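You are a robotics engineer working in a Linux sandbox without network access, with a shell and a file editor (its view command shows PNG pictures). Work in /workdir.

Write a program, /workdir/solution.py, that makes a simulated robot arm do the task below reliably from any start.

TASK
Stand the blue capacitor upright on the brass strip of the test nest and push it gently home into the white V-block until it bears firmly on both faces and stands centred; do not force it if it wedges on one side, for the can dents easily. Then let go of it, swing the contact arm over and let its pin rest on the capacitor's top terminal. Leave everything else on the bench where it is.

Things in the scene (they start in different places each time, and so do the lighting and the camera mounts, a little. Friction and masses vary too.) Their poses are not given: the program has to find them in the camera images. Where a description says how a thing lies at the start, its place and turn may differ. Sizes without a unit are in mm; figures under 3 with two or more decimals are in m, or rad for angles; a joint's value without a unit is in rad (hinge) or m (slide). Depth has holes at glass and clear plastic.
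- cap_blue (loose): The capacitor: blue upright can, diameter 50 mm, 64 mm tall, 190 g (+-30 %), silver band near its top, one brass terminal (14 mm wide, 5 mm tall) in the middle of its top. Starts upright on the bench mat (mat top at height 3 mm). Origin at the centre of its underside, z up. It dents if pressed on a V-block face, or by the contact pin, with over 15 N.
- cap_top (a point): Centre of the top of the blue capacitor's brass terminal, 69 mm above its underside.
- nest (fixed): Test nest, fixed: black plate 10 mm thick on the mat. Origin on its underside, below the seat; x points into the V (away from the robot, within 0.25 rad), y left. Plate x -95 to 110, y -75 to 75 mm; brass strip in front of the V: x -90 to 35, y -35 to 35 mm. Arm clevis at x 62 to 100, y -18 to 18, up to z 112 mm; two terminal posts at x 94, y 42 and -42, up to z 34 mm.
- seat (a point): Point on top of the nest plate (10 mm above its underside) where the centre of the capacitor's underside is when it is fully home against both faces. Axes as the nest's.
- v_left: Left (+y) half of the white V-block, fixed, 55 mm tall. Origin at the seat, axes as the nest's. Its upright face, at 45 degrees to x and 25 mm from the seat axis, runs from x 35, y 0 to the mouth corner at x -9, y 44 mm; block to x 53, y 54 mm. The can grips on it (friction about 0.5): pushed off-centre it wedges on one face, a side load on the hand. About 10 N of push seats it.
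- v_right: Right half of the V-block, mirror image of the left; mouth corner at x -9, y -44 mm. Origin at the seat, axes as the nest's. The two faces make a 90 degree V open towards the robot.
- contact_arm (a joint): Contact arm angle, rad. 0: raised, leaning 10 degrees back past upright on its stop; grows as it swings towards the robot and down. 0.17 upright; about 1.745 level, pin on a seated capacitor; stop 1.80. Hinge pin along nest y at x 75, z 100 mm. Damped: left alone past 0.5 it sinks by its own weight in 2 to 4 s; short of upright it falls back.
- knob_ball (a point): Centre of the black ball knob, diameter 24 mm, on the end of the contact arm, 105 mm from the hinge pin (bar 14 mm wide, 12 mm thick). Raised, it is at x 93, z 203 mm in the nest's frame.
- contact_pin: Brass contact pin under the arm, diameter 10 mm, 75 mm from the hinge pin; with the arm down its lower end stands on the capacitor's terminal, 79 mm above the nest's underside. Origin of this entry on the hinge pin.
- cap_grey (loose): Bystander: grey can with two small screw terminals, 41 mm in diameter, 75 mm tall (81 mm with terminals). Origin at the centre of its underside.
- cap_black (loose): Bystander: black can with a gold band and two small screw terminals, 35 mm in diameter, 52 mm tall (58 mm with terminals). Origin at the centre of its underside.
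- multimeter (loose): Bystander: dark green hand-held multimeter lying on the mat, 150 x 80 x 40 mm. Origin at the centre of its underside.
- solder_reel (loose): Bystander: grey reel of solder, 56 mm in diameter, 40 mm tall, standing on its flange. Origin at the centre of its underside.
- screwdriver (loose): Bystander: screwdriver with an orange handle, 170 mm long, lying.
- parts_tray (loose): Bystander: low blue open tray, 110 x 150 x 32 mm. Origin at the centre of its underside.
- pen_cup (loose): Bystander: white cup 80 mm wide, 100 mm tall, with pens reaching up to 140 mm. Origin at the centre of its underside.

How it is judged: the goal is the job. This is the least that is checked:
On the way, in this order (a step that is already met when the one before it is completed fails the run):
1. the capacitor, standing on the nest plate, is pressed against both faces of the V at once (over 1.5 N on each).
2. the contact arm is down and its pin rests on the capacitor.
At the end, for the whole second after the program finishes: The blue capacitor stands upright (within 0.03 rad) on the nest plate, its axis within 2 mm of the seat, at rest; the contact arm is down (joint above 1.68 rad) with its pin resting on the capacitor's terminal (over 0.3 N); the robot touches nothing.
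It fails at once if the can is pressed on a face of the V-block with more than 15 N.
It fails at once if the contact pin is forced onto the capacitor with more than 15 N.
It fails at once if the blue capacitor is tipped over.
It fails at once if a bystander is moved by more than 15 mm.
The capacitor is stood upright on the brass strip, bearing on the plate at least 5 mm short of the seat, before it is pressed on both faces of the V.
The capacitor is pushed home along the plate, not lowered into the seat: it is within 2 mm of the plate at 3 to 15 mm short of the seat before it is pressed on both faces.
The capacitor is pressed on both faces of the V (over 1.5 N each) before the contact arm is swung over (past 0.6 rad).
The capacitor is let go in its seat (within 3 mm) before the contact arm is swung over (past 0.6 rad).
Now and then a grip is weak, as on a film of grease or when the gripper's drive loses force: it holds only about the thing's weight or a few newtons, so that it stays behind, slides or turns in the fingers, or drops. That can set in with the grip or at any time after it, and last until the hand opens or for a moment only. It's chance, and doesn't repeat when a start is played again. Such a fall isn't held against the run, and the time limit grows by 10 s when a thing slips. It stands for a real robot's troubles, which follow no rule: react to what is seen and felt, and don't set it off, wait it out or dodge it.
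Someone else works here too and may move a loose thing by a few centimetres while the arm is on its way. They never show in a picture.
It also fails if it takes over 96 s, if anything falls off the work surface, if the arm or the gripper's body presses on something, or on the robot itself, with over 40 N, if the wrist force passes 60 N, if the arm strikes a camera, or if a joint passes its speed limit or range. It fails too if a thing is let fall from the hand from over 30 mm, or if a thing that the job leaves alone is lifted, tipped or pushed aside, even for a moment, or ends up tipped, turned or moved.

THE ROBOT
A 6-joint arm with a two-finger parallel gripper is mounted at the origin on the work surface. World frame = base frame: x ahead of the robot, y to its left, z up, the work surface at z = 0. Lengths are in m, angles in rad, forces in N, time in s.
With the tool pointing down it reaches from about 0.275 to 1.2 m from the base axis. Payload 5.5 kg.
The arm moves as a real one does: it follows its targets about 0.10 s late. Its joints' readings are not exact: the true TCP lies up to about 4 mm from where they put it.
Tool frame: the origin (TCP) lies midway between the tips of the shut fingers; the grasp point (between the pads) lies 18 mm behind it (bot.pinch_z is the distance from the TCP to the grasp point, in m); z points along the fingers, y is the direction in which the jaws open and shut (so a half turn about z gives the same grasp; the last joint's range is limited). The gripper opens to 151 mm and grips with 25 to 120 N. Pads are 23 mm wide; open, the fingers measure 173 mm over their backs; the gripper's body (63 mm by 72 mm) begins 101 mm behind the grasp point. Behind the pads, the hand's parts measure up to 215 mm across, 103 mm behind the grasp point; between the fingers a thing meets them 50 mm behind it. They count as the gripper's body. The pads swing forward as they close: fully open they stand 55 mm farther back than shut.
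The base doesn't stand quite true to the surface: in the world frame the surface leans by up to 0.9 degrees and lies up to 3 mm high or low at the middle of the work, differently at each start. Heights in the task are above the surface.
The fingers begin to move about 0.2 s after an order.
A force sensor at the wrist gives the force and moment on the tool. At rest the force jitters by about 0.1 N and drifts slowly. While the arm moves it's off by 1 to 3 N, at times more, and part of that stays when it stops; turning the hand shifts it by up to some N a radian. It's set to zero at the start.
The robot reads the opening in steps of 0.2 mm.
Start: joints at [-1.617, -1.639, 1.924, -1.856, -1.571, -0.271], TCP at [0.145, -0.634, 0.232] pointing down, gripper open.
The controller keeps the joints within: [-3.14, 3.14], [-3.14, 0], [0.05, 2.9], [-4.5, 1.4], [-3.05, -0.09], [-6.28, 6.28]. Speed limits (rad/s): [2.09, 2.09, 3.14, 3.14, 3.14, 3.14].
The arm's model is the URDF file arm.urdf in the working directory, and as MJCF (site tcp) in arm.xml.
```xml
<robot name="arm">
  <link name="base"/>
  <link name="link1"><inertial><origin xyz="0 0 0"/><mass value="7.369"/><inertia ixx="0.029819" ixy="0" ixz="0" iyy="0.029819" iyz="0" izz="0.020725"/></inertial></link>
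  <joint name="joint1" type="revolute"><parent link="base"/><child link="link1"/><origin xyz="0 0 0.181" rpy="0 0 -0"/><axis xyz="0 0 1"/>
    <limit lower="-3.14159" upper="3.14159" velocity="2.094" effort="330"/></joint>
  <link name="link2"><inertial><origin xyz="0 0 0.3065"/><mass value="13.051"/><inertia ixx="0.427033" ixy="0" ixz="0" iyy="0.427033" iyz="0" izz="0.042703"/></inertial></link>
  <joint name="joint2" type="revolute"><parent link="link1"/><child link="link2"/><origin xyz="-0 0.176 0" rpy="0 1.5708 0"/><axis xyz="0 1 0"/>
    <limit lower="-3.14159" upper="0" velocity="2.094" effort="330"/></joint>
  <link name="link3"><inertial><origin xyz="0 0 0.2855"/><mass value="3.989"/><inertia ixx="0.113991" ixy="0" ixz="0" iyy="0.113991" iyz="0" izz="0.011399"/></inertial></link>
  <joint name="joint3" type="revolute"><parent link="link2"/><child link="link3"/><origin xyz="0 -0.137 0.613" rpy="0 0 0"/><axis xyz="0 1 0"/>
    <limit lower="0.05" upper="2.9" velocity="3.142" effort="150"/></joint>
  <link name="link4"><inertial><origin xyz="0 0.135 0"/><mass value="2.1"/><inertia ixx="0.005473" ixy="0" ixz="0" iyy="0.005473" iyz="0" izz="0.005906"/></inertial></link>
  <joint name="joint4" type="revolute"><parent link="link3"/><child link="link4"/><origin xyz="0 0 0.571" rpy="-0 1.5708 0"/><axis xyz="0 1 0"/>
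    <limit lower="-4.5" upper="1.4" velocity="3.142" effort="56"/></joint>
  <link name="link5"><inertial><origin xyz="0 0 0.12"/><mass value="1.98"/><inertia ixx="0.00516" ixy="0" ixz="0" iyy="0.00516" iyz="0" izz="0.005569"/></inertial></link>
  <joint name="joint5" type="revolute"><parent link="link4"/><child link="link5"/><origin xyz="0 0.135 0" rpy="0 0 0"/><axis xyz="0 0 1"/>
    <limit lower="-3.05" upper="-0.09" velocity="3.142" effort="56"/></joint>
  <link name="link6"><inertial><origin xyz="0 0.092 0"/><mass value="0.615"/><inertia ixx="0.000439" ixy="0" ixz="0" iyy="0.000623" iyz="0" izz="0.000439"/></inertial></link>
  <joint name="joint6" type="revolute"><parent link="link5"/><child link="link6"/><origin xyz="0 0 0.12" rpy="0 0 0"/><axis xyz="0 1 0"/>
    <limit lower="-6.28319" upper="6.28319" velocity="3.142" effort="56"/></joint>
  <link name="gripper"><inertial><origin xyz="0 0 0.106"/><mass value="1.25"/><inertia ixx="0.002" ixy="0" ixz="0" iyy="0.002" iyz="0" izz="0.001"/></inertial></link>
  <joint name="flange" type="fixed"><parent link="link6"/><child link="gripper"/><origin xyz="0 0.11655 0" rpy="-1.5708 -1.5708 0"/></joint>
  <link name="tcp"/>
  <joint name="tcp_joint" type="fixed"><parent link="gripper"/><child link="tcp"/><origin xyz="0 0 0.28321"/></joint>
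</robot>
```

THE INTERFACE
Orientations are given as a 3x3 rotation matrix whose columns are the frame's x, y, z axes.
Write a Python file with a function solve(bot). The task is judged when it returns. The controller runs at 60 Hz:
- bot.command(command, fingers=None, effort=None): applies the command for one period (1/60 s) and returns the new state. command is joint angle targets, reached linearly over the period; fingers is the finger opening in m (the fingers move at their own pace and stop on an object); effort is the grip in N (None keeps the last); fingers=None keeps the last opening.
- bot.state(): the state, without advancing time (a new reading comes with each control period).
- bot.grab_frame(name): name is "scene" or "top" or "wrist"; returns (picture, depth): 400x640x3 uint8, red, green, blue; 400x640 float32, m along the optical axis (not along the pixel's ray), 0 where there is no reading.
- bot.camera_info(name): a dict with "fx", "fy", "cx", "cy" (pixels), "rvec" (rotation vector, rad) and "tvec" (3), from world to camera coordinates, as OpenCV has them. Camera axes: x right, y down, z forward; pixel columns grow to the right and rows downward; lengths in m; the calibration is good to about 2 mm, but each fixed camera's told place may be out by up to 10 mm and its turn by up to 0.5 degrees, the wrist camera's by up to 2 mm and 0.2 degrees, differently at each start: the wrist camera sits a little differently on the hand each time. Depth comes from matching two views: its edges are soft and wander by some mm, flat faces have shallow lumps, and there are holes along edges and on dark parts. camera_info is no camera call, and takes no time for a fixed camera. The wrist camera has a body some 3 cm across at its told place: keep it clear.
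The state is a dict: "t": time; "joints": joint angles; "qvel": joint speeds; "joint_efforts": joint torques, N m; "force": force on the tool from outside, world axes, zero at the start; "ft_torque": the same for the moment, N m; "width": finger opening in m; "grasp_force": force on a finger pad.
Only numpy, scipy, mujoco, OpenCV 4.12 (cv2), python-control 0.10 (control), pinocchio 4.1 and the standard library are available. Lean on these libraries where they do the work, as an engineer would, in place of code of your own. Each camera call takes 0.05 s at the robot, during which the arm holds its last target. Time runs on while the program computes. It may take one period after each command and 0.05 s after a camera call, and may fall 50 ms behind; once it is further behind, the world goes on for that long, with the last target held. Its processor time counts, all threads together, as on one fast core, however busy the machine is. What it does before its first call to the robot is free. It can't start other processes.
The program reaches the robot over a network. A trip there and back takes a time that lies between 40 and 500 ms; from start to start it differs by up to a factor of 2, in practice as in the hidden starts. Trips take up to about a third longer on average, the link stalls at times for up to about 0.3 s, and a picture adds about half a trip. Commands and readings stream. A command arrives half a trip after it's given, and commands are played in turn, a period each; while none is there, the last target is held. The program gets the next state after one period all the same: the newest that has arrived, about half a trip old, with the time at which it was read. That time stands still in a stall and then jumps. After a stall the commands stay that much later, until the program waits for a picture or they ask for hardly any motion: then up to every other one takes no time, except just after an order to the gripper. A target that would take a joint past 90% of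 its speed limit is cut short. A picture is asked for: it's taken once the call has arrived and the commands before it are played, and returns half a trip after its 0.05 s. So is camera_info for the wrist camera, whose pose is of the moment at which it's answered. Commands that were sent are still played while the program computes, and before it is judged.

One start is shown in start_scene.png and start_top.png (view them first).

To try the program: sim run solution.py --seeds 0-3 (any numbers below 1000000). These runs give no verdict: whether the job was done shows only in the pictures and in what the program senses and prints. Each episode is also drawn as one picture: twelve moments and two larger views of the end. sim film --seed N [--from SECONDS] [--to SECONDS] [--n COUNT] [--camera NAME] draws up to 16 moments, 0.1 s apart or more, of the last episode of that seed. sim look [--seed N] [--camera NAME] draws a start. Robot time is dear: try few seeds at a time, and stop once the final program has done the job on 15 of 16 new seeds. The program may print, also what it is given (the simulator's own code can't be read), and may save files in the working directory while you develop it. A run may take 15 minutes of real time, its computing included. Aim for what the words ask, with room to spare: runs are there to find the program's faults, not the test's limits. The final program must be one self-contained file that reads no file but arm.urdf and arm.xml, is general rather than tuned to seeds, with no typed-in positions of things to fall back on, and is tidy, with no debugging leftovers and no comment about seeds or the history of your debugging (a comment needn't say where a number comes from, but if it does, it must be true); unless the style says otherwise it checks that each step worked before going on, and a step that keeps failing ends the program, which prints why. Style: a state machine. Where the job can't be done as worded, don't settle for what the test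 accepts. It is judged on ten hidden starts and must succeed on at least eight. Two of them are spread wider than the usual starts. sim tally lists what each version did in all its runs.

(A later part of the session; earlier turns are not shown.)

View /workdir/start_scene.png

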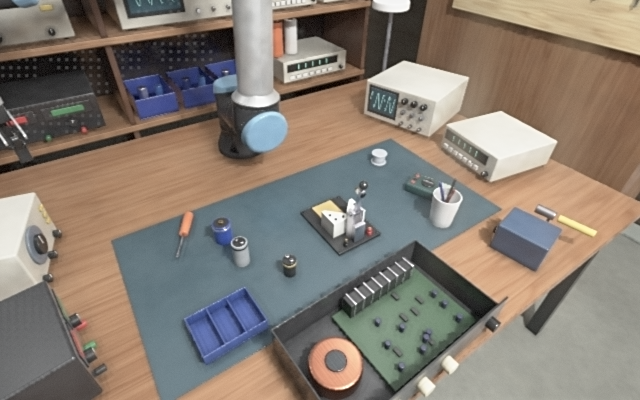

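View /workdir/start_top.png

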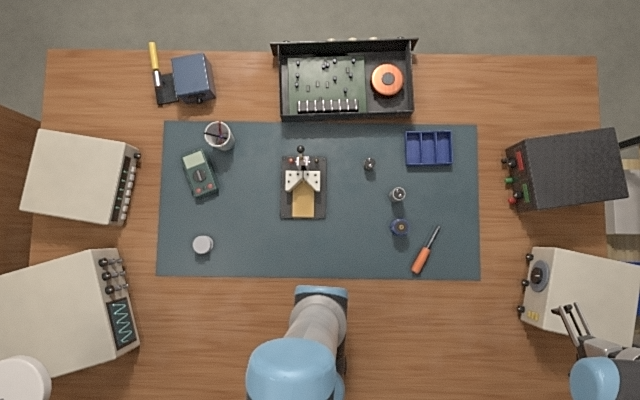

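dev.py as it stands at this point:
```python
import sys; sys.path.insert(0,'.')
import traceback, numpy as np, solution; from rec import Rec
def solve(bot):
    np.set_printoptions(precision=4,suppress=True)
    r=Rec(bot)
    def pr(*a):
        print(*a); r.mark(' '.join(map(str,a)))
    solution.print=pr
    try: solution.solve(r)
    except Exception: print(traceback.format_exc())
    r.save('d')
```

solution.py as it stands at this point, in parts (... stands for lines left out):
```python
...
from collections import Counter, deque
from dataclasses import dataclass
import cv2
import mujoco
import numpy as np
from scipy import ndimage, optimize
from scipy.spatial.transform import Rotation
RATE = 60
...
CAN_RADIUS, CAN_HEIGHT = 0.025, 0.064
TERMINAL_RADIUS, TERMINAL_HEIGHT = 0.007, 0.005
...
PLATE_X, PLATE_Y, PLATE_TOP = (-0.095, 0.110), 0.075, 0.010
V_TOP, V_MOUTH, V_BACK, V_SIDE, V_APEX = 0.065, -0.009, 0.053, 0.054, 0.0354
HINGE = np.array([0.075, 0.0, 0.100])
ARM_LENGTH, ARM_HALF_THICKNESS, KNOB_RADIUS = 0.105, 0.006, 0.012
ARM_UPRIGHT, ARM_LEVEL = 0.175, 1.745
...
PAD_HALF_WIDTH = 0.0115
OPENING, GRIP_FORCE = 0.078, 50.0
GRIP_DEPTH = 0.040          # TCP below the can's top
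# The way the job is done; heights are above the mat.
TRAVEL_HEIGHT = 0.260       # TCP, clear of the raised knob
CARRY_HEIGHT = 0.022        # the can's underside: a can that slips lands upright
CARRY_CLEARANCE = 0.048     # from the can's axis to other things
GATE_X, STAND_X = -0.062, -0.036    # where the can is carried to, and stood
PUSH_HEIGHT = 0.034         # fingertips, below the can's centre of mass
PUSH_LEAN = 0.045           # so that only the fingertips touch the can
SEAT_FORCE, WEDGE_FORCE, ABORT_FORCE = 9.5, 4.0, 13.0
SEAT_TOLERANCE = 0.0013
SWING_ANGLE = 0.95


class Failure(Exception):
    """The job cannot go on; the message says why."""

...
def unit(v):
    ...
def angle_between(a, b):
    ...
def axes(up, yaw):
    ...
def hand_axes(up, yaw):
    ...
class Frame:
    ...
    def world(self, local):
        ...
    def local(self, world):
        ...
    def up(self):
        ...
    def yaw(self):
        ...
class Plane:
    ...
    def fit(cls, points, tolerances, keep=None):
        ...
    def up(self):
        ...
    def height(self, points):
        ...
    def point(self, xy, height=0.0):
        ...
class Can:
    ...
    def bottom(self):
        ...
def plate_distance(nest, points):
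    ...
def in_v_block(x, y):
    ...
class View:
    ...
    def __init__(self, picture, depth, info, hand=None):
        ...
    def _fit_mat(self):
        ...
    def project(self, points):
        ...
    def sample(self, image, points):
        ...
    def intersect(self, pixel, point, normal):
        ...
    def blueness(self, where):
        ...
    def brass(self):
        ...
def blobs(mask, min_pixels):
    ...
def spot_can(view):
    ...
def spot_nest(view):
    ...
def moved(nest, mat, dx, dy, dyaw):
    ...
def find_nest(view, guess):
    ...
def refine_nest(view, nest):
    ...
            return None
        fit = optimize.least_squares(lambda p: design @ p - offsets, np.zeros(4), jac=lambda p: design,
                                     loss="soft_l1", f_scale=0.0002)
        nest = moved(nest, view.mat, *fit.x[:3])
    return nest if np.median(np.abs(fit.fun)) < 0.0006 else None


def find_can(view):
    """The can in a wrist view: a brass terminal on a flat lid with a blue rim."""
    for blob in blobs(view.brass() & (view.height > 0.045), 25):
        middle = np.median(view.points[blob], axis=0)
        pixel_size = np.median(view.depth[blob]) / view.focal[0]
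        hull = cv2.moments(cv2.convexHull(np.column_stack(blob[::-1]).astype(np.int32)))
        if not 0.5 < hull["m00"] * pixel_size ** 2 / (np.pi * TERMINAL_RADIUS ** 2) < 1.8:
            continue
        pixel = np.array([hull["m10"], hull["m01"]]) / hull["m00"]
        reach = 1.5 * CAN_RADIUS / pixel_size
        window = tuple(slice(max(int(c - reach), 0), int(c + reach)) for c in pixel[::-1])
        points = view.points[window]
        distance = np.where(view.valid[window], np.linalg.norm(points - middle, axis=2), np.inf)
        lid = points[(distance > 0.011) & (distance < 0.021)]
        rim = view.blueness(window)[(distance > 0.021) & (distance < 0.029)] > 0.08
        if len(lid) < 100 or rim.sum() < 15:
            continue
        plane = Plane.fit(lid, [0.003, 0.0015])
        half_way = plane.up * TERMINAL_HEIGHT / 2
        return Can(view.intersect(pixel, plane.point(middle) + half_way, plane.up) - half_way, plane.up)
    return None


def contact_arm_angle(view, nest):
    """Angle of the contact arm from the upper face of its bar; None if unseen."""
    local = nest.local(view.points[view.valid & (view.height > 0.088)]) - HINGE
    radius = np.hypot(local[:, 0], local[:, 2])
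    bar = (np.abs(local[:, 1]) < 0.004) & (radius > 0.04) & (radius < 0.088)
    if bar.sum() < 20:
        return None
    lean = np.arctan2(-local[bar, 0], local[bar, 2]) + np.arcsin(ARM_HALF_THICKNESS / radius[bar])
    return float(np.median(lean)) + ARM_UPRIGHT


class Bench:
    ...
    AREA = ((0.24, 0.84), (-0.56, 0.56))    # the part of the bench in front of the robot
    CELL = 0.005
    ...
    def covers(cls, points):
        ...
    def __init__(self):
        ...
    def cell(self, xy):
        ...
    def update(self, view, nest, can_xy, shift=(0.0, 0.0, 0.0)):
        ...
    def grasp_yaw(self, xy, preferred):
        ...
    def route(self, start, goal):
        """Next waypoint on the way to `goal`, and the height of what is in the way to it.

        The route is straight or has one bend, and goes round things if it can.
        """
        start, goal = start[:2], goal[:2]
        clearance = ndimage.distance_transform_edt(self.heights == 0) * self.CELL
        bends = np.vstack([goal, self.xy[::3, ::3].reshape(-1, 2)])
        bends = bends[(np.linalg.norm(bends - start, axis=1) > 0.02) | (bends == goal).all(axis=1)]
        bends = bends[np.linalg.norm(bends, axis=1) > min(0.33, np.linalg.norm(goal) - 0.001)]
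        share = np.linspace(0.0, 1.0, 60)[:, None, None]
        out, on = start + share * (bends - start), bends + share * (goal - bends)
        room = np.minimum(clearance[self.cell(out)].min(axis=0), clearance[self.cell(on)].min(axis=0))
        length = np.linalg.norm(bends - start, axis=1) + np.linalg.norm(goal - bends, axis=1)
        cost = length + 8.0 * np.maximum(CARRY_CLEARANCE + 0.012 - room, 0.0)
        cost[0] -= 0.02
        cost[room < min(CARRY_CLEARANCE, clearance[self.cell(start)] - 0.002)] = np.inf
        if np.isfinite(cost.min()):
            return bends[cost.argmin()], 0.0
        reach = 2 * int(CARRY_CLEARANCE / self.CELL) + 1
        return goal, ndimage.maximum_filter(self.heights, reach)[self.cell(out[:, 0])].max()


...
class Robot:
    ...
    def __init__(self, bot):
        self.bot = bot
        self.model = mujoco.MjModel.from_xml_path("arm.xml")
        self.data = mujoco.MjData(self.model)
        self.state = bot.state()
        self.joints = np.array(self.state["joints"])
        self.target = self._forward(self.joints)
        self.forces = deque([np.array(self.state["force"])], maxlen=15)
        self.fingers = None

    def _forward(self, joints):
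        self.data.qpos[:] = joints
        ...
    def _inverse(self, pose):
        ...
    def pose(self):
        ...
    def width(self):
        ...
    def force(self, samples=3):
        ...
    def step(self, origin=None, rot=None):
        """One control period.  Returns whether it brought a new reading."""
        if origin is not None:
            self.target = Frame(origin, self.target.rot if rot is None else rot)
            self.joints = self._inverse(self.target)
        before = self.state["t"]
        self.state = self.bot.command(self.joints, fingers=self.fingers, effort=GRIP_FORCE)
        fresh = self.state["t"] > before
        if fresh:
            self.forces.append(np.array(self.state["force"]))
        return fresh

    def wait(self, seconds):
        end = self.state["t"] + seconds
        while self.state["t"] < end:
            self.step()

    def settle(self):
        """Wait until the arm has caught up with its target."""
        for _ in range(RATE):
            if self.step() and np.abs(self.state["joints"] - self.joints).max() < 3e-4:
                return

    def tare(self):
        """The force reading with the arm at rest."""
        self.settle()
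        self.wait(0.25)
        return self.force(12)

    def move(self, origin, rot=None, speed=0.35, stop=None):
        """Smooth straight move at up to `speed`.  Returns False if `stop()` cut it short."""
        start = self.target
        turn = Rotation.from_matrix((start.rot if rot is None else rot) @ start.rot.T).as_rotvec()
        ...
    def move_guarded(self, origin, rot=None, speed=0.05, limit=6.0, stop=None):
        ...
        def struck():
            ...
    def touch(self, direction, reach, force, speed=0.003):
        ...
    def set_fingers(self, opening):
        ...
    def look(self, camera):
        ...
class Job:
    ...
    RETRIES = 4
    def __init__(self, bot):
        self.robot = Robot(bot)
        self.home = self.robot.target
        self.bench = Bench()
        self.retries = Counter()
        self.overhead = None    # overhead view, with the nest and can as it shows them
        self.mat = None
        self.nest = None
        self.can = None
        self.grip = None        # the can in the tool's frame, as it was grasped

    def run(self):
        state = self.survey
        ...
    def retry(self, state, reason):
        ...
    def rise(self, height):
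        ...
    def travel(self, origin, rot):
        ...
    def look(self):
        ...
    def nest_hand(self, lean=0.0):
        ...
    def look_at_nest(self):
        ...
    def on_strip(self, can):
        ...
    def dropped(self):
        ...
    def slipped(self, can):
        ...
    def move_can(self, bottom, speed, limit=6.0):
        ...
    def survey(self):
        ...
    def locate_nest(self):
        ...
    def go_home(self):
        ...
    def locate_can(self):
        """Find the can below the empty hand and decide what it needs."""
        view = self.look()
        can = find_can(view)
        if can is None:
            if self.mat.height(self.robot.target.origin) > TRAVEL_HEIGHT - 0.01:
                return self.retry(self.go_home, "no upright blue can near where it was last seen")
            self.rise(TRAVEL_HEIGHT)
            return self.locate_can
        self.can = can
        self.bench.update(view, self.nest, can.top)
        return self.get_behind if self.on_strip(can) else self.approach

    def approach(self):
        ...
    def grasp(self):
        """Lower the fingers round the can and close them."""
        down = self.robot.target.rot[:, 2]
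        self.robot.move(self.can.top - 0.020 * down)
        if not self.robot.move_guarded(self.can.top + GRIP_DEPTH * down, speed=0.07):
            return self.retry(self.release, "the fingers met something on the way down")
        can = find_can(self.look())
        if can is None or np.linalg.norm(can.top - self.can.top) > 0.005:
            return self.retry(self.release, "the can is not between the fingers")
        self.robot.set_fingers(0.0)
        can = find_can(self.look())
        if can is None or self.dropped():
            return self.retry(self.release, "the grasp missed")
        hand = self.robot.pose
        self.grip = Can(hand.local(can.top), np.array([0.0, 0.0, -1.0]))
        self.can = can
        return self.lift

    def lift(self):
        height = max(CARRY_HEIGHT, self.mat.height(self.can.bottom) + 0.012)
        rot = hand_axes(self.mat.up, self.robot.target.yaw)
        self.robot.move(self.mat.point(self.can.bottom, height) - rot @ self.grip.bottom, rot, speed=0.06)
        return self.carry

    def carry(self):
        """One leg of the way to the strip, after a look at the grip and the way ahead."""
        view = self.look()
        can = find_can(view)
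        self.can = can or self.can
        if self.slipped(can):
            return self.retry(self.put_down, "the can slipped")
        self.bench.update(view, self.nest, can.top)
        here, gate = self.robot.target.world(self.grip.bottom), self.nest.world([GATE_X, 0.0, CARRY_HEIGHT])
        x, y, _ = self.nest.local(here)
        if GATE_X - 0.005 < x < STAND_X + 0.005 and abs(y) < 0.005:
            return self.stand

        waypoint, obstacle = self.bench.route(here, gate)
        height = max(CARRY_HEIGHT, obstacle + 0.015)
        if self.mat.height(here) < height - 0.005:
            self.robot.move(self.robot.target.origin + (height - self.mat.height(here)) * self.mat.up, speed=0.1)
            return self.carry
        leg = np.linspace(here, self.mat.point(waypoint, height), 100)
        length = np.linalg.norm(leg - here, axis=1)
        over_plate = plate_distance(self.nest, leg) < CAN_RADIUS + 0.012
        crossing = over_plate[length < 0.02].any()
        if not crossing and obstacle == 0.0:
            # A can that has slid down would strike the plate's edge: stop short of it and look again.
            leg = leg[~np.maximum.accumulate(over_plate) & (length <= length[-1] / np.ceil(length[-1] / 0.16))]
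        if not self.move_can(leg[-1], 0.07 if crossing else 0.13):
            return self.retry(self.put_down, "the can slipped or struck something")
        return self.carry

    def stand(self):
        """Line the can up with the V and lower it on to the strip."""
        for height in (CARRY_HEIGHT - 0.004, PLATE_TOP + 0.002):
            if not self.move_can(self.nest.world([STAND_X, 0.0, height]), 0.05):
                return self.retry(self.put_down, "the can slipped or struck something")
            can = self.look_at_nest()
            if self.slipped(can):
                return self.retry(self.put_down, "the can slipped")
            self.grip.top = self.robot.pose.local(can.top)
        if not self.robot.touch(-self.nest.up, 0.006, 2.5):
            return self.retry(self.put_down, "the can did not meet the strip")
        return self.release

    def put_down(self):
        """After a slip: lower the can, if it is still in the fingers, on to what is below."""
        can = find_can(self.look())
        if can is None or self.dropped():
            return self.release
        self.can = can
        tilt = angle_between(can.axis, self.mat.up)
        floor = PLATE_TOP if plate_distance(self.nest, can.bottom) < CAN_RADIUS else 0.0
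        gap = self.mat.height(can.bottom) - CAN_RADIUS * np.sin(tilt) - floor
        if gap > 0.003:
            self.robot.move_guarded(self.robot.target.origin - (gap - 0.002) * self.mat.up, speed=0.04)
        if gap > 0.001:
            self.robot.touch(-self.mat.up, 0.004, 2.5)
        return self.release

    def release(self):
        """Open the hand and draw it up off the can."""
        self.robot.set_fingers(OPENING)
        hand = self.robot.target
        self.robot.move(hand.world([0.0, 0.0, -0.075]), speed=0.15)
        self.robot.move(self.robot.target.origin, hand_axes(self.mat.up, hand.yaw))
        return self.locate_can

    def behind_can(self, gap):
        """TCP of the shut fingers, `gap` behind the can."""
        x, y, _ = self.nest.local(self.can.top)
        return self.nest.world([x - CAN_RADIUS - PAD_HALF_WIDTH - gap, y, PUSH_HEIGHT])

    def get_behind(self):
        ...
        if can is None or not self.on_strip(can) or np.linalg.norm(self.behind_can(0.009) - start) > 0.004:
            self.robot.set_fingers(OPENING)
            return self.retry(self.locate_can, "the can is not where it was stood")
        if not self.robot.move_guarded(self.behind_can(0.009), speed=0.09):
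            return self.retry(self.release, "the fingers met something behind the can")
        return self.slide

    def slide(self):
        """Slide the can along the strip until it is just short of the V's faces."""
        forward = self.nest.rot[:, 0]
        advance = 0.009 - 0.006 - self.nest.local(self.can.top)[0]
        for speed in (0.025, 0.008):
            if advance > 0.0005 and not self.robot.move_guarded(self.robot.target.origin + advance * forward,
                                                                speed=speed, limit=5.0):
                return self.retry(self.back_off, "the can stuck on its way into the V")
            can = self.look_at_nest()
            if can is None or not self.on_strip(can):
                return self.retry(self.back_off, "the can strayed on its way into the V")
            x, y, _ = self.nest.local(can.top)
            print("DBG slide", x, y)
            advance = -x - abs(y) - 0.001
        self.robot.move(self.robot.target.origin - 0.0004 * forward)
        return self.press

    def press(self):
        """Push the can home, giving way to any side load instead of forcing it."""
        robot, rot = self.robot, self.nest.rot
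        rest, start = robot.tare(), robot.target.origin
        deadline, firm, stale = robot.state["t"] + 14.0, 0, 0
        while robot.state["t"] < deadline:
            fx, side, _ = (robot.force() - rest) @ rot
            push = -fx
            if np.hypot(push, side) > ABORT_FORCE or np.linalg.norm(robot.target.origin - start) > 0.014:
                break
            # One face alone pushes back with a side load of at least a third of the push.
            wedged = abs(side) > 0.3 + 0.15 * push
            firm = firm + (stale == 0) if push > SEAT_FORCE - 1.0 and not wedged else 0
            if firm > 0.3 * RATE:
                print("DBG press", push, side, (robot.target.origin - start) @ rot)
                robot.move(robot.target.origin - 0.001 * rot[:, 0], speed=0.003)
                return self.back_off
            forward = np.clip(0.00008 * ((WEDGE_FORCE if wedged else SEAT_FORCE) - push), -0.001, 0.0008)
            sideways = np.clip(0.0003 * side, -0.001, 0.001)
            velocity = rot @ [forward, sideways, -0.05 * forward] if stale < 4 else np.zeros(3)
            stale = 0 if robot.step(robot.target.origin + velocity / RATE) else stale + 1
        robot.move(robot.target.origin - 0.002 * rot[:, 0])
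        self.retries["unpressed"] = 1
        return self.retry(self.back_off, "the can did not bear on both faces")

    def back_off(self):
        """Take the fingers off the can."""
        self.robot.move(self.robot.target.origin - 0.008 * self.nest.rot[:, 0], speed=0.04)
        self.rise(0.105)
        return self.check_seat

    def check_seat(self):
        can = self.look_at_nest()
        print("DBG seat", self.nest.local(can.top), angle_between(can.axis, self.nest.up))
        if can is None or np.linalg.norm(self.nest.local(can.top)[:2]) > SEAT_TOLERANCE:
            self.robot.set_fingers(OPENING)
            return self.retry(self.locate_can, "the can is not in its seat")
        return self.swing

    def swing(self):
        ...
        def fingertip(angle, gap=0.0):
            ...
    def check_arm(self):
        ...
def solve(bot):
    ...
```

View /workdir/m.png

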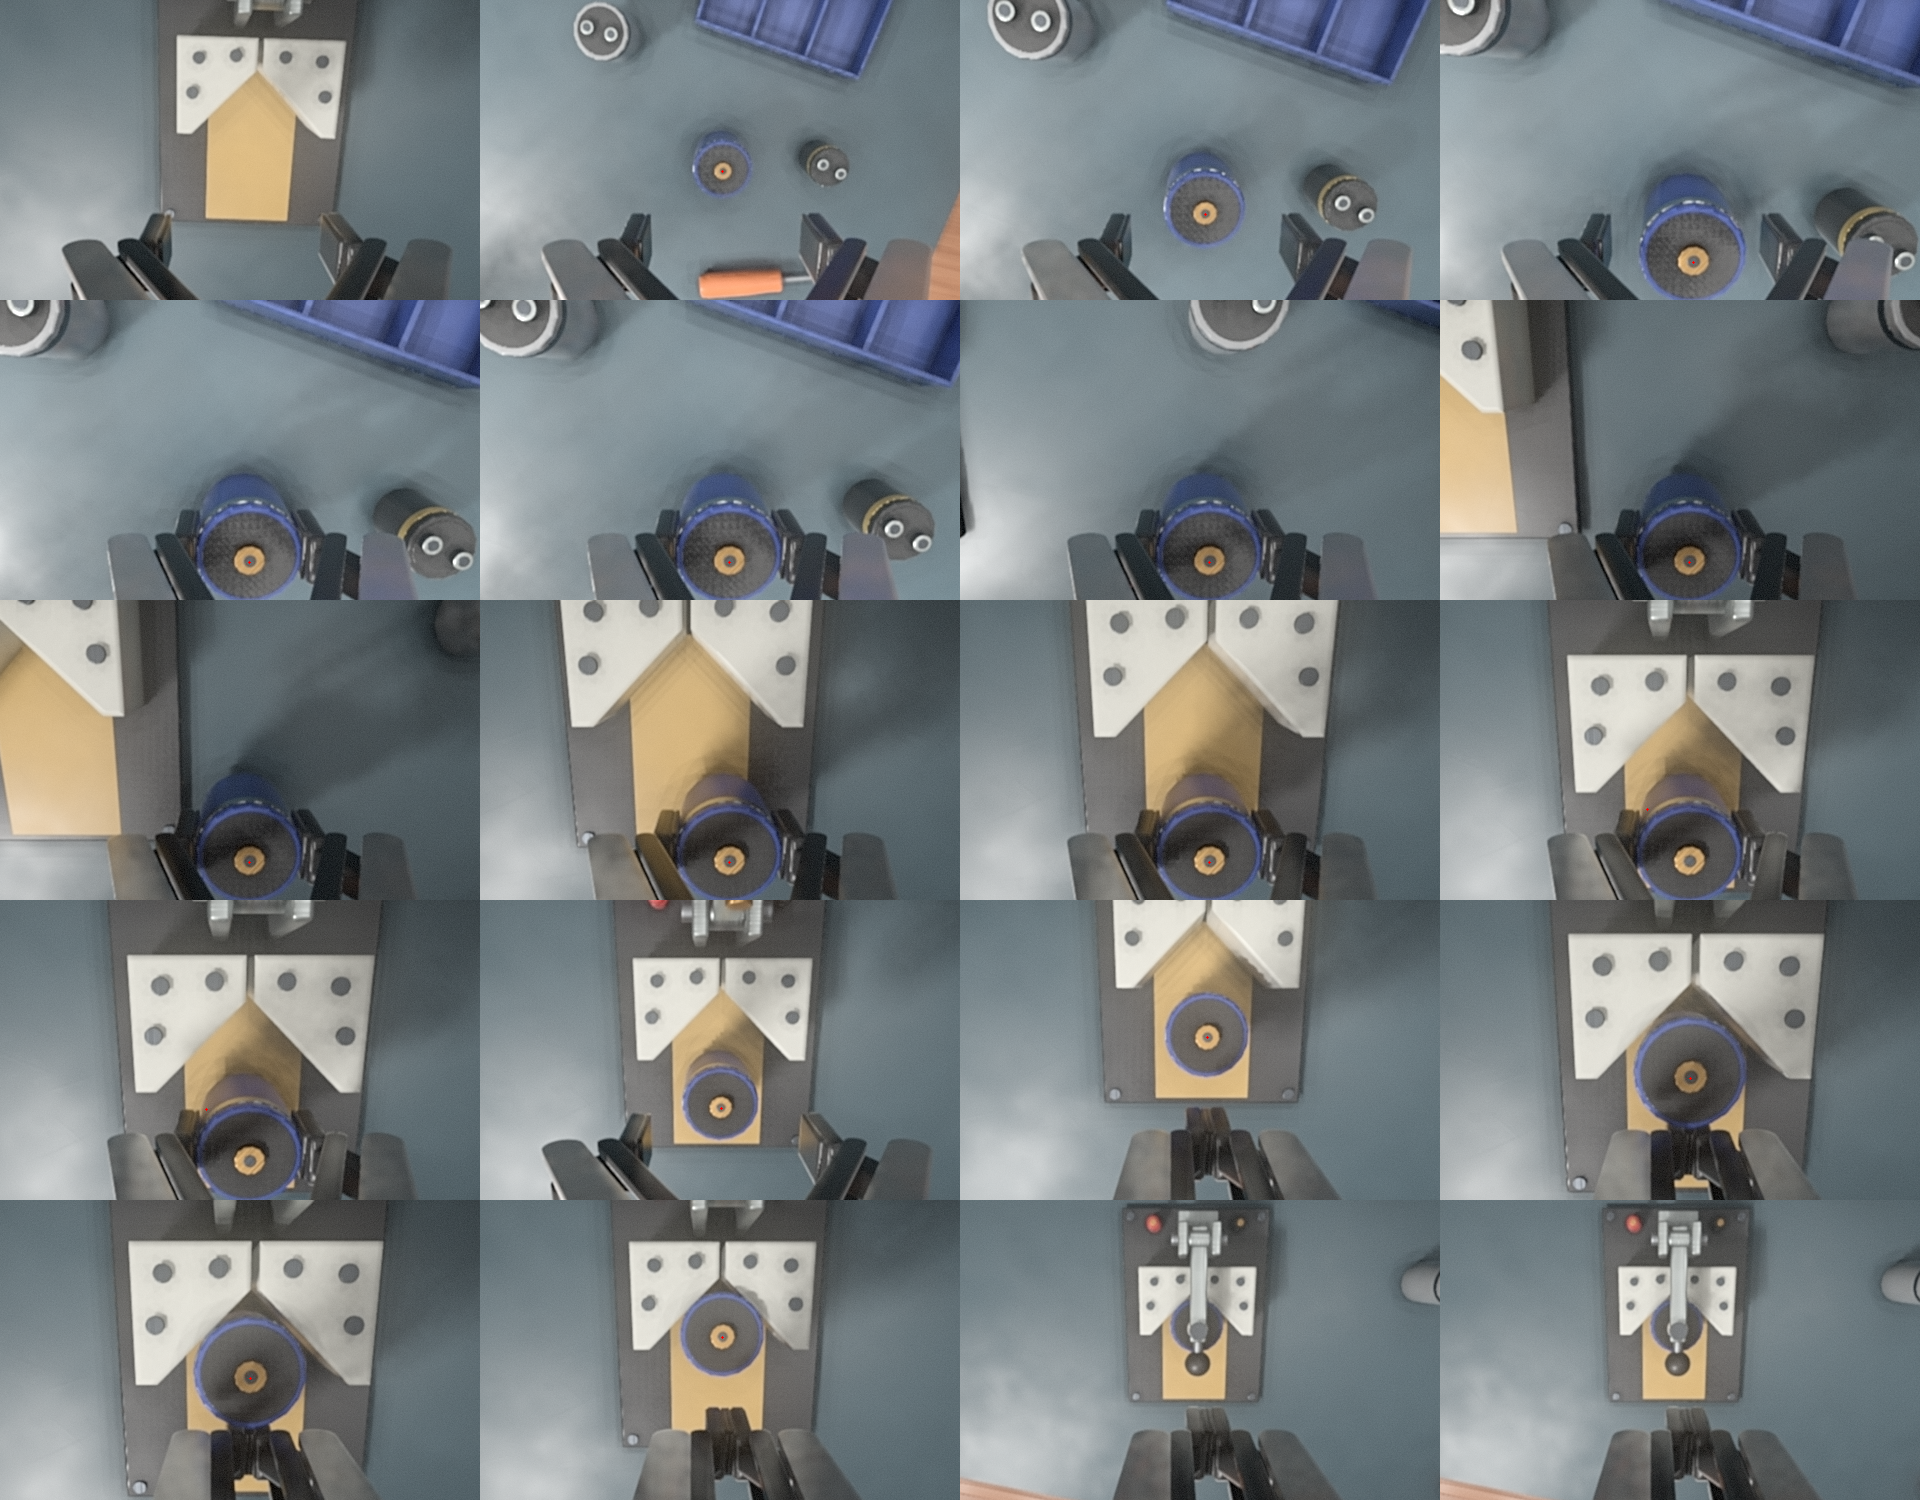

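```bash
cd /workdir; cat > ed.py <<'E'
import re
s=open('solution.py').read()
def rep(a,b):
    global s
    assert s.count(a)==1,(s.count(a),a); s=s.replace(a,b)
def between(a,b,new):
    global s
    i=s.index(a); j=s.index(b,i); s=s[:i]+new+s[j:]
def save(): open('solution.py','w').write(s)
E
python - <<'E'
from ed import *
between('def find_can(view)','def contact_arm_angle','''def find_can(view):
    """The can in a wrist view: a brass terminal standing on a flat lid with a blue rim."""
    best, best_cover = None, 0.6
    for blob in blobs(view.brass() & (view.height > 0.045), 25):
        middle = np.median(view.points[blob], axis=0)
        pixel_size = np.median(view.depth[blob]) / view.focal[0]
        hull = cv2.moments(cv2.convexHull(np.column_stack(blob[::-1]).astype(np.int32)))
        if not 0.5 < hull["m00"] * pixel_size ** 2 / (np.pi * TERMINAL_RADIUS ** 2) < 1.8:
            continue
        pixel = np.array([hull["m10"], hull["m01"]]) / hull["m00"]
        reach = 1.5 * CAN_RADIUS / pixel_size
        window = tuple(slice(max(int(c - reach), 0), int(c + reach)) for c in pixel[::-1])
        points = view.points[window]
        distance = np.where(view.valid[window], np.linalg.norm(points - middle, axis=2), np.inf)
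        lid = points[(distance > 0.011) & (distance < 0.021)]
        rim = view.blueness(window)[(distance > 0.021) & (distance < 0.029)] > 0.08
        if len(lid) < 100 or rim.sum() < 15:
            continue
        plane = Plane.fit(lid, [0.004, 0.002])
        cover = np.sum(np.abs(plane.height(lid)) < 0.002) * pixel_size ** 2 / (np.pi * (0.021 ** 2 - 0.011 ** 2))
        if cover > best_cover and plane.up[2] > 0.75 and 0.002 < plane.height(middle) < 0.009:
            half_way = plane.up * TERMINAL_HEIGHT / 2
            top = view.intersect(pixel, plane.point(middle) + half_way, plane.up) - half_way
            best, best_cover = Can(top, plane.up), cover
    return best


''')
between('    def settle(self)','    def tare','''    def settle(self):
        """Wait until the arm has caught up with its target, or stands still under a load."""
        start = self.state["t"]
        while self.state["t"] < start + 1.5:
            self.step()
            if np.abs(self.state["joints"] - self.joints).max() < 3e-4:
                return
            if self.state["t"] > self.last_moved + 0.6 and np.abs(self.state["qvel"]).max() < 0.003:
                return

''')
rep('''        self.fingers = None

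''','''        self.fingers = None
        self.last_moved = self.state["t"]

''')
rep('''            self.joints = self._inverse(self.target)
''','''            self.joints = self._inverse(self.target)
            self.last_moved = self.state["t"]
''')
rep("cost[room < min(CARRY_CLEARANCE, clearance[self.cell(start)] - 0.002)] = np.inf","cost[room < CARRY_CLEARANCE] = np.inf")
rep('''as it was grasped
''','''as it was grasped
        self.jaw_offset = 0.0   # where the wrist camera sees the middle of the jaws, along the tool's y
        self.pressed = False    # whether the last push had the can bearing on both faces
''')
rep('''        self.can = can
        return self.lift''','''        self.can, self.jaw_offset = can, self.grip.top[1]
        return self.lift''')
between('    def carry(self)','    def release','''    def carry(self):
        """One leg of the way to the strip, after a look at the grip and the way ahead."""
        view = self.look()
        can = find_can(view)
        self.can = can or self.can
        if self.slipped(can):
            return self.retry(self.put_down, "the can slipped")
        self.bench.update(view, self.nest, can.top)
        here = self.robot.target.world(self.grip.bottom)
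        x, y, _ = self.nest.local(here)
        if GATE_X - 0.005 < x < STAND_X + 0.005 and abs(y) < 0.005:
            self.nest = refine_nest(view, self.nest) or self.nest
            self.grip.top = view.hand.local(can.top)
            return self.stand

        waypoint, obstacle = self.bench.route(here, self.nest.world([GATE_X, 0.0, 0.0]))
        height = max(CARRY_HEIGHT, obstacle + 0.015)
        if self.mat.height(here) < height - 0.005:
            self.robot.move(self.robot.target.origin + (height - self.mat.height(here)) * self.mat.up, speed=0.1)
            return self.carry
        way = np.linspace(here, self.mat.point(waypoint, height), 100)
        distance = np.linalg.norm(way - here, axis=1)
        over_plate = np.maximum.accumulate(plate_distance(self.nest, way) < CAN_RADIUS + 0.010)
        crossing = over_plate[distance < 0.025].any()
        end = way[-1]
        if not crossing and obstacle == 0.0:
            # A can that has slid down would strike the plate's edge: stop short of it and look again.
            end = here + (way[~over_plate][-1] - here) / np.ceil(distance[~over_plate][-1] / 0.16)
        if not self.move_can(end, 0.08 if crossing else 0.13):
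            return self.retry(self.carry, "felt the load change on the way")
        return self.carry

    def stand(self):
        """Line the can up with the V and lower it on to the strip."""
        if not self.move_can(self.nest.world([STAND_X, 0.0, PLATE_TOP + 0.002]), 0.06):
            return self.retry(self.put_down, "felt the load change over the strip")
        return self.put_down

    def put_down(self):
        """Lower the can, if it is still in the fingers, until what is below bears it."""
        can = find_can(self.look())
        if self.dropped():
            return self.release
        gap = 0.002
        if can:
            self.can = can
            floor = PLATE_TOP if plate_distance(self.nest, can.bottom) < CAN_RADIUS else 0.0
            gap = self.mat.height(can.bottom) - CAN_RADIUS * np.sin(angle_between(can.axis, self.mat.up)) - floor
        if gap > 0.004:
            self.robot.move_guarded(self.robot.target.origin - (gap - 0.002) * self.mat.up, speed=0.05)
        room = self.mat.height(self.robot.target.origin) - PLATE_TOP - 0.006
        if gap > 0.0005 and not self.robot.touch(-self.mat.up, min(room, 0.005), 1.2):
            return self.retry(self.put_down, "felt nothing under the can")
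        return self.release

''')
rep('''        """TCP of the shut fingers, `gap` behind the can."""
        x, y, _ = self.nest.local(self.can.top)
        return self.nest.world([x - CAN_RADIUS - PAD_HALF_WIDTH - gap, y, PUSH_HEIGHT])''','''        """TCP that puts the seam of the shut fingers, which guides the can, `gap` behind it."""
        x, y, _ = self.nest.local(self.can.top)
        return self.nest.world([x - CAN_RADIUS - PAD_HALF_WIDTH - gap, y + self.jaw_offset, PUSH_HEIGHT])''')
between('    def slide(self)','    def back_off','''    def slide(self):
        """Slide the can along the strip, steering by eye, until it is just short of the V's faces."""
        self.pressed = False
        x, y, _ = self.nest.local(self.can.top)
        advance = 0.009 - x - 0.006
        for speed in (0.03, 0.008):
            goal = self.robot.target.origin + self.nest.rot @ [max(advance, 0.0), -y, 0.0]
            if not self.robot.move_guarded(goal, speed=speed, limit=4.0):
                return self.retry(self.back_off, "the can stuck on its way into the V")
            can = self.look_at_nest()
            if can is None or not self.on_strip(can):
                return self.retry(self.back_off, "the can strayed on its way into the V")
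            x, y, _ = self.nest.local(can.top)
            print("DBG slide", round(x * 1e3, 2), round(y * 1e3, 2))
            advance = -x - abs(y) / 2 - 0.001
        self.robot.move(self.robot.target.origin - 0.0003 * self.nest.rot[:, 0])
        return self.press

    def press(self):
        """Push the can home, giving way to any side load instead of forcing it."""
        robot, rot = self.robot, self.nest.rot
        rest, start = robot.tare(), robot.target.origin
        deadline, firm, stale = robot.state["t"] + 14.0, 0, 0
        while not self.pressed and robot.state["t"] < deadline:
            fx, side, down = (robot.force(4) - rest) @ rot
            push = -fx
            if np.hypot(push, side) > ABORT_FORCE or np.linalg.norm(robot.target.origin - start) > 0.014:
                break
            # One face alone pushes back with a side load of about a third of the push, or more.
            wedged = abs(side) > 0.4 + 0.12 * push
            firm = firm + (stale == 0) if push > SEAT_FORCE - 1.0 and not wedged else 0
            self.pressed = firm > 0.3 * RATE
            # The fingertips also follow a light downward load, which keeps the can on the plate.
            error = np.array([(WEDGE_FORCE if wedged else SEAT_FORCE) - push, side, down - 0.1 * push])
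            velocity = rot @ np.clip(PRESS_GAINS * error, -PRESS_SPEED, PRESS_SPEED) * (stale < 4)
            stale = 0 if robot.step(robot.target.origin + velocity / RATE) else stale + 1
        print("DBG press", round(push, 2), round(side, 2), round(down, 2), (robot.target.origin - start) @ rot * 1e3)
        robot.move(robot.target.origin - 0.001 * rot[:, 0], speed=0.004)
        return self.back_off if self.pressed else self.retry(self.back_off, "the can did not bear on both faces")

''')
rep('''SEAT_FORCE, WEDGE_FORCE, ABORT_FORCE = 9.5, 4.0, 13.0
''','''SEAT_FORCE, WEDGE_FORCE, ABORT_FORCE = 10.0, 4.5, 13.0
PRESS_GAINS, PRESS_SPEED = np.array([1.0, 2.5, 0.6]) * 1e-4, 0.0009     # m/s per N; m/s
''')
rep('''        print("DBG seat", self.nest.local(can.top), angle_between(can.axis, self.nest.up))
        if can is None or np.linalg.norm(self.nest.local(can.top)[:2]) > SEAT_TOLERANCE:
            self.robot.set_fingers(OPENING)
            return self.retry(self.locate_can, "the can is not in its seat")
        return self.swing''','''        print("DBG seat", can and (self.nest.local(can.top) * 1e3, angle_between(can.axis, self.nest.up)))
        if can is None or not self.on_strip(can):
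            self.robot.set_fingers(OPENING)
            return self.retry(self.locate_can, "the can is out of line with the V")
        if not self.pressed or np.linalg.norm(self.nest.local(can.top)[:2]) > SEAT_TOLERANCE:
            return self.retry(self.get_behind, "the can is not home")
        return self.swing''')
rep('''    def check_seat(self):
''','''    def check_seat(self):
        """See that the can, left to itself, stands in its seat."""
''')
save()
E
python an.py 18866 pics | cut -c1-150 | sed -n 11,14p; sim run dev.py --seeds 2-5
```

```text
24.8 can (array([-62.22,   0.04,  85.84]), 'hand', array([ -0.57,  -1.85, -39.45]), array([  -0.01,   -0.08, -100.  ]), np.float64(85.8)) nest (array(
26.4 can (array([-36.21,   0.09,  81.79]), 'hand', array([ -0.56,  -1.89, -39.45]), array([  -0.11,    0.04, -100.  ]), np.float64(81.8)) nest (array(
26.8 can (array([-36.21,   0.07,  81.79]), 'hand', array([ -0.55,  -1.87, -39.46]), array([  -0.07,   -0.16, -100.  ]), np.float64(81.8)) nest (array(
29.1 can (array([-37.19,   0.3 ,  74.4 ]), 'hand', array([-1.74, -2.18, 43.14]), array([  -0.23,    0.33, -100.  ]), np.float64(74.5)) nest (array([-0
seed 2: ran (59.38 s, 0.12 s of it while the program computed)
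  peaks (forces smoothed over 0.04 s; joint_speed as a share of its limit): {'wrist_N': 10.17, 'joint_speed': 0.53}; upsets: ['cap_blue was moved 19 mm at 9.3 s']
  printed:
      0.0 s  survey
      0.8 s  locate_nest
      7.9 s  locate_can
      8.7 s  approach
             something was moved
     11.0 s  approach
     12.6 s  grasp
     16.0 s  lift
     16.5 s  carry
     19.4 s  carry
     21.8 s  carry
     23.7 s  carry
     25.4 s  carry
     25.9 s  stand
     27.0 s  put_down
     28.6 s  release
     30.3 s  locate_can
     31.1 s  get_behind
     34.2 s  slide
    DBG slide -6.17 -0.15
    DBG slide -1.04 -0.12
     38.7 s  press
    DBG press 9.12 0.01 2.18 [ 3.0375 -0.119   0.7584]
     46.7 s  back_off
     47.6 s  check_seat
    DBG seat (array([-0.1277, -0.1866, 74.7154]), 0.0018930532493540697)
     48.4 s  swing
     56.3 s  check_arm
    DBG arm 57.025 1.7443889023099703
    DBG arm 57.9417 1.7430169580370856
    Done: the capacitor is seated and the pin rests on its terminal.
    saved data/d_17909.pkl
seed 3: ran (53.37 s, 0.13 s of it while the program computed)
  peaks (forces smoothed over 0.04 s; joint_speed as a share of its limit): {'wrist_N': 10.09, 'joint_speed': 0.51}; upsets: ['cap_blue was moved 25 mm at 3.8 s']
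  printed:
      0.0 s  survey
      0.8 s  locate_nest
      7.2 s  locate_can
      7.9 s  approach
      9.9 s  grasp
     13.2 s  lift
     13.7 s  carry
     16.2 s  carry
     18.3 s  carry
     20.1 s  carry
     20.5 s  stand
     21.4 s  put_down
     22.9 s  release
     24.5 s  locate_can
     25.1 s  get_behind
     28.1 s  slide
    DBG slide -4.79 -0.1
    DBG slide -1.05 -0.05
     32.0 s  press
    DBG press 9.28 -0.15 2.05 [ 3.0987 -0.4716  0.796 ]
     41.0 s  back_off
     42.0 s  check_seat
    DBG seat (array([-0.0663, -0.195 , 74.4313]), 0.0021084190343137257)
     42.7 s  swing
     50.5 s  check_arm
    DBG arm 51.05 1.7413501087826766
    DBG arm 51.9333 1.7391970665026184
    Done: the capacitor is seated and the pin rests on its terminal.
    saved data/d_44730.pkl
seed 4: ran (53.38 s, 0.14 s of it while the program computed)
  peaks (forces smoothed over 0.04 s; joint_speed as a share of its limit): {'wrist_N': 10.26, 'joint_speed': 0.54}
  printed:
      0.0 s  survey
      0.8 s  locate_nest
      7.5 s  locate_can
      8.3 s  approach
     10.0 s  grasp
     13.4 s  lift
     13.9 s  carry
     16.6 s  carry
     18.5 s  carry
     20.2 s  carry
     20.6 s  stand
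     21.6 s  put_down
     23.1 s  release
     24.7 s  locate_can
     25.3 s  get_behind
     28.3 s  slide
    DBG slide -4.47 -0.17
    DBG slide -1.11 -0.04
     32.2 s  press
    DBG press 9.12 0.14 1.97 [ 3.1155 -0.2276  0.8235]
     40.8 s  back_off
     41.8 s  check_seat
    DBG seat (array([-0.0158,  0.1228, 74.5334]), 0.00113372166872437)
     42.6 s  swing
     50.4 s  check_arm
    DBG arm 51.0667 1.7408826354493587
    DBG arm 51.9333 1.7379252436873507
    Done: the capacitor is seated and the pin rests on its terminal.
    saved data/d_92817.pkl
seed 5: ran (55.03 s, 0.17 s of it while the program computed)
  peaks (forces smoothed over 0.04 s; joint_speed as a share of its limit): {'wrist_N': 10.87, 'joint_speed': 0.68}
  printed:
      0.0 s  survey
      0.7 s  locate_nest
      8.0 s  locate_can
      8.6 s  approach
     10.3 s  grasp
     13.4 s  lift
     13.9 s  carry
     16.6 s  carry
     18.2 s  carry
     19.8 s  carry
     21.6 s  carry
     23.1 s  carry
     23.4 s  stand
     24.4 s  put_down
     25.8 s  release
     27.4 s  locate_can
     28.0 s  get_behind
     30.9 s  slide
    DBG slide -3.61 0.19
    DBG slide -1.12 0.05
     34.6 s  press
    DBG press 9.16 -0.1 1.98 [ 2.9886 -0.1328  0.7733]
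     42.9 s  back_off
     43.8 s  check_seat
    DBG seat (array([-0.0241, -0.1737, 74.491 ]), 0.002766785448098005)
     44.5 s  swing
     52.3 s  check_arm
    DBG arm 52.7833 1.7400673100350394
    DBG arm 53.6167 1.739730708707487
    Done: the capacitor is seated and the pin rests on its terminal.
    saved data/d_31083.pkl
seed 2 drawn, picture: /workdir/pics/film_8_2.png
seed 3 drawn, picture: /workdir/pics/film_8_3.png
seed 4 drawn, picture: /workdir/pics/film_8_4.png
seed 5 drawn, picture: /workdir/pics/film_8_5.png
4 run
```

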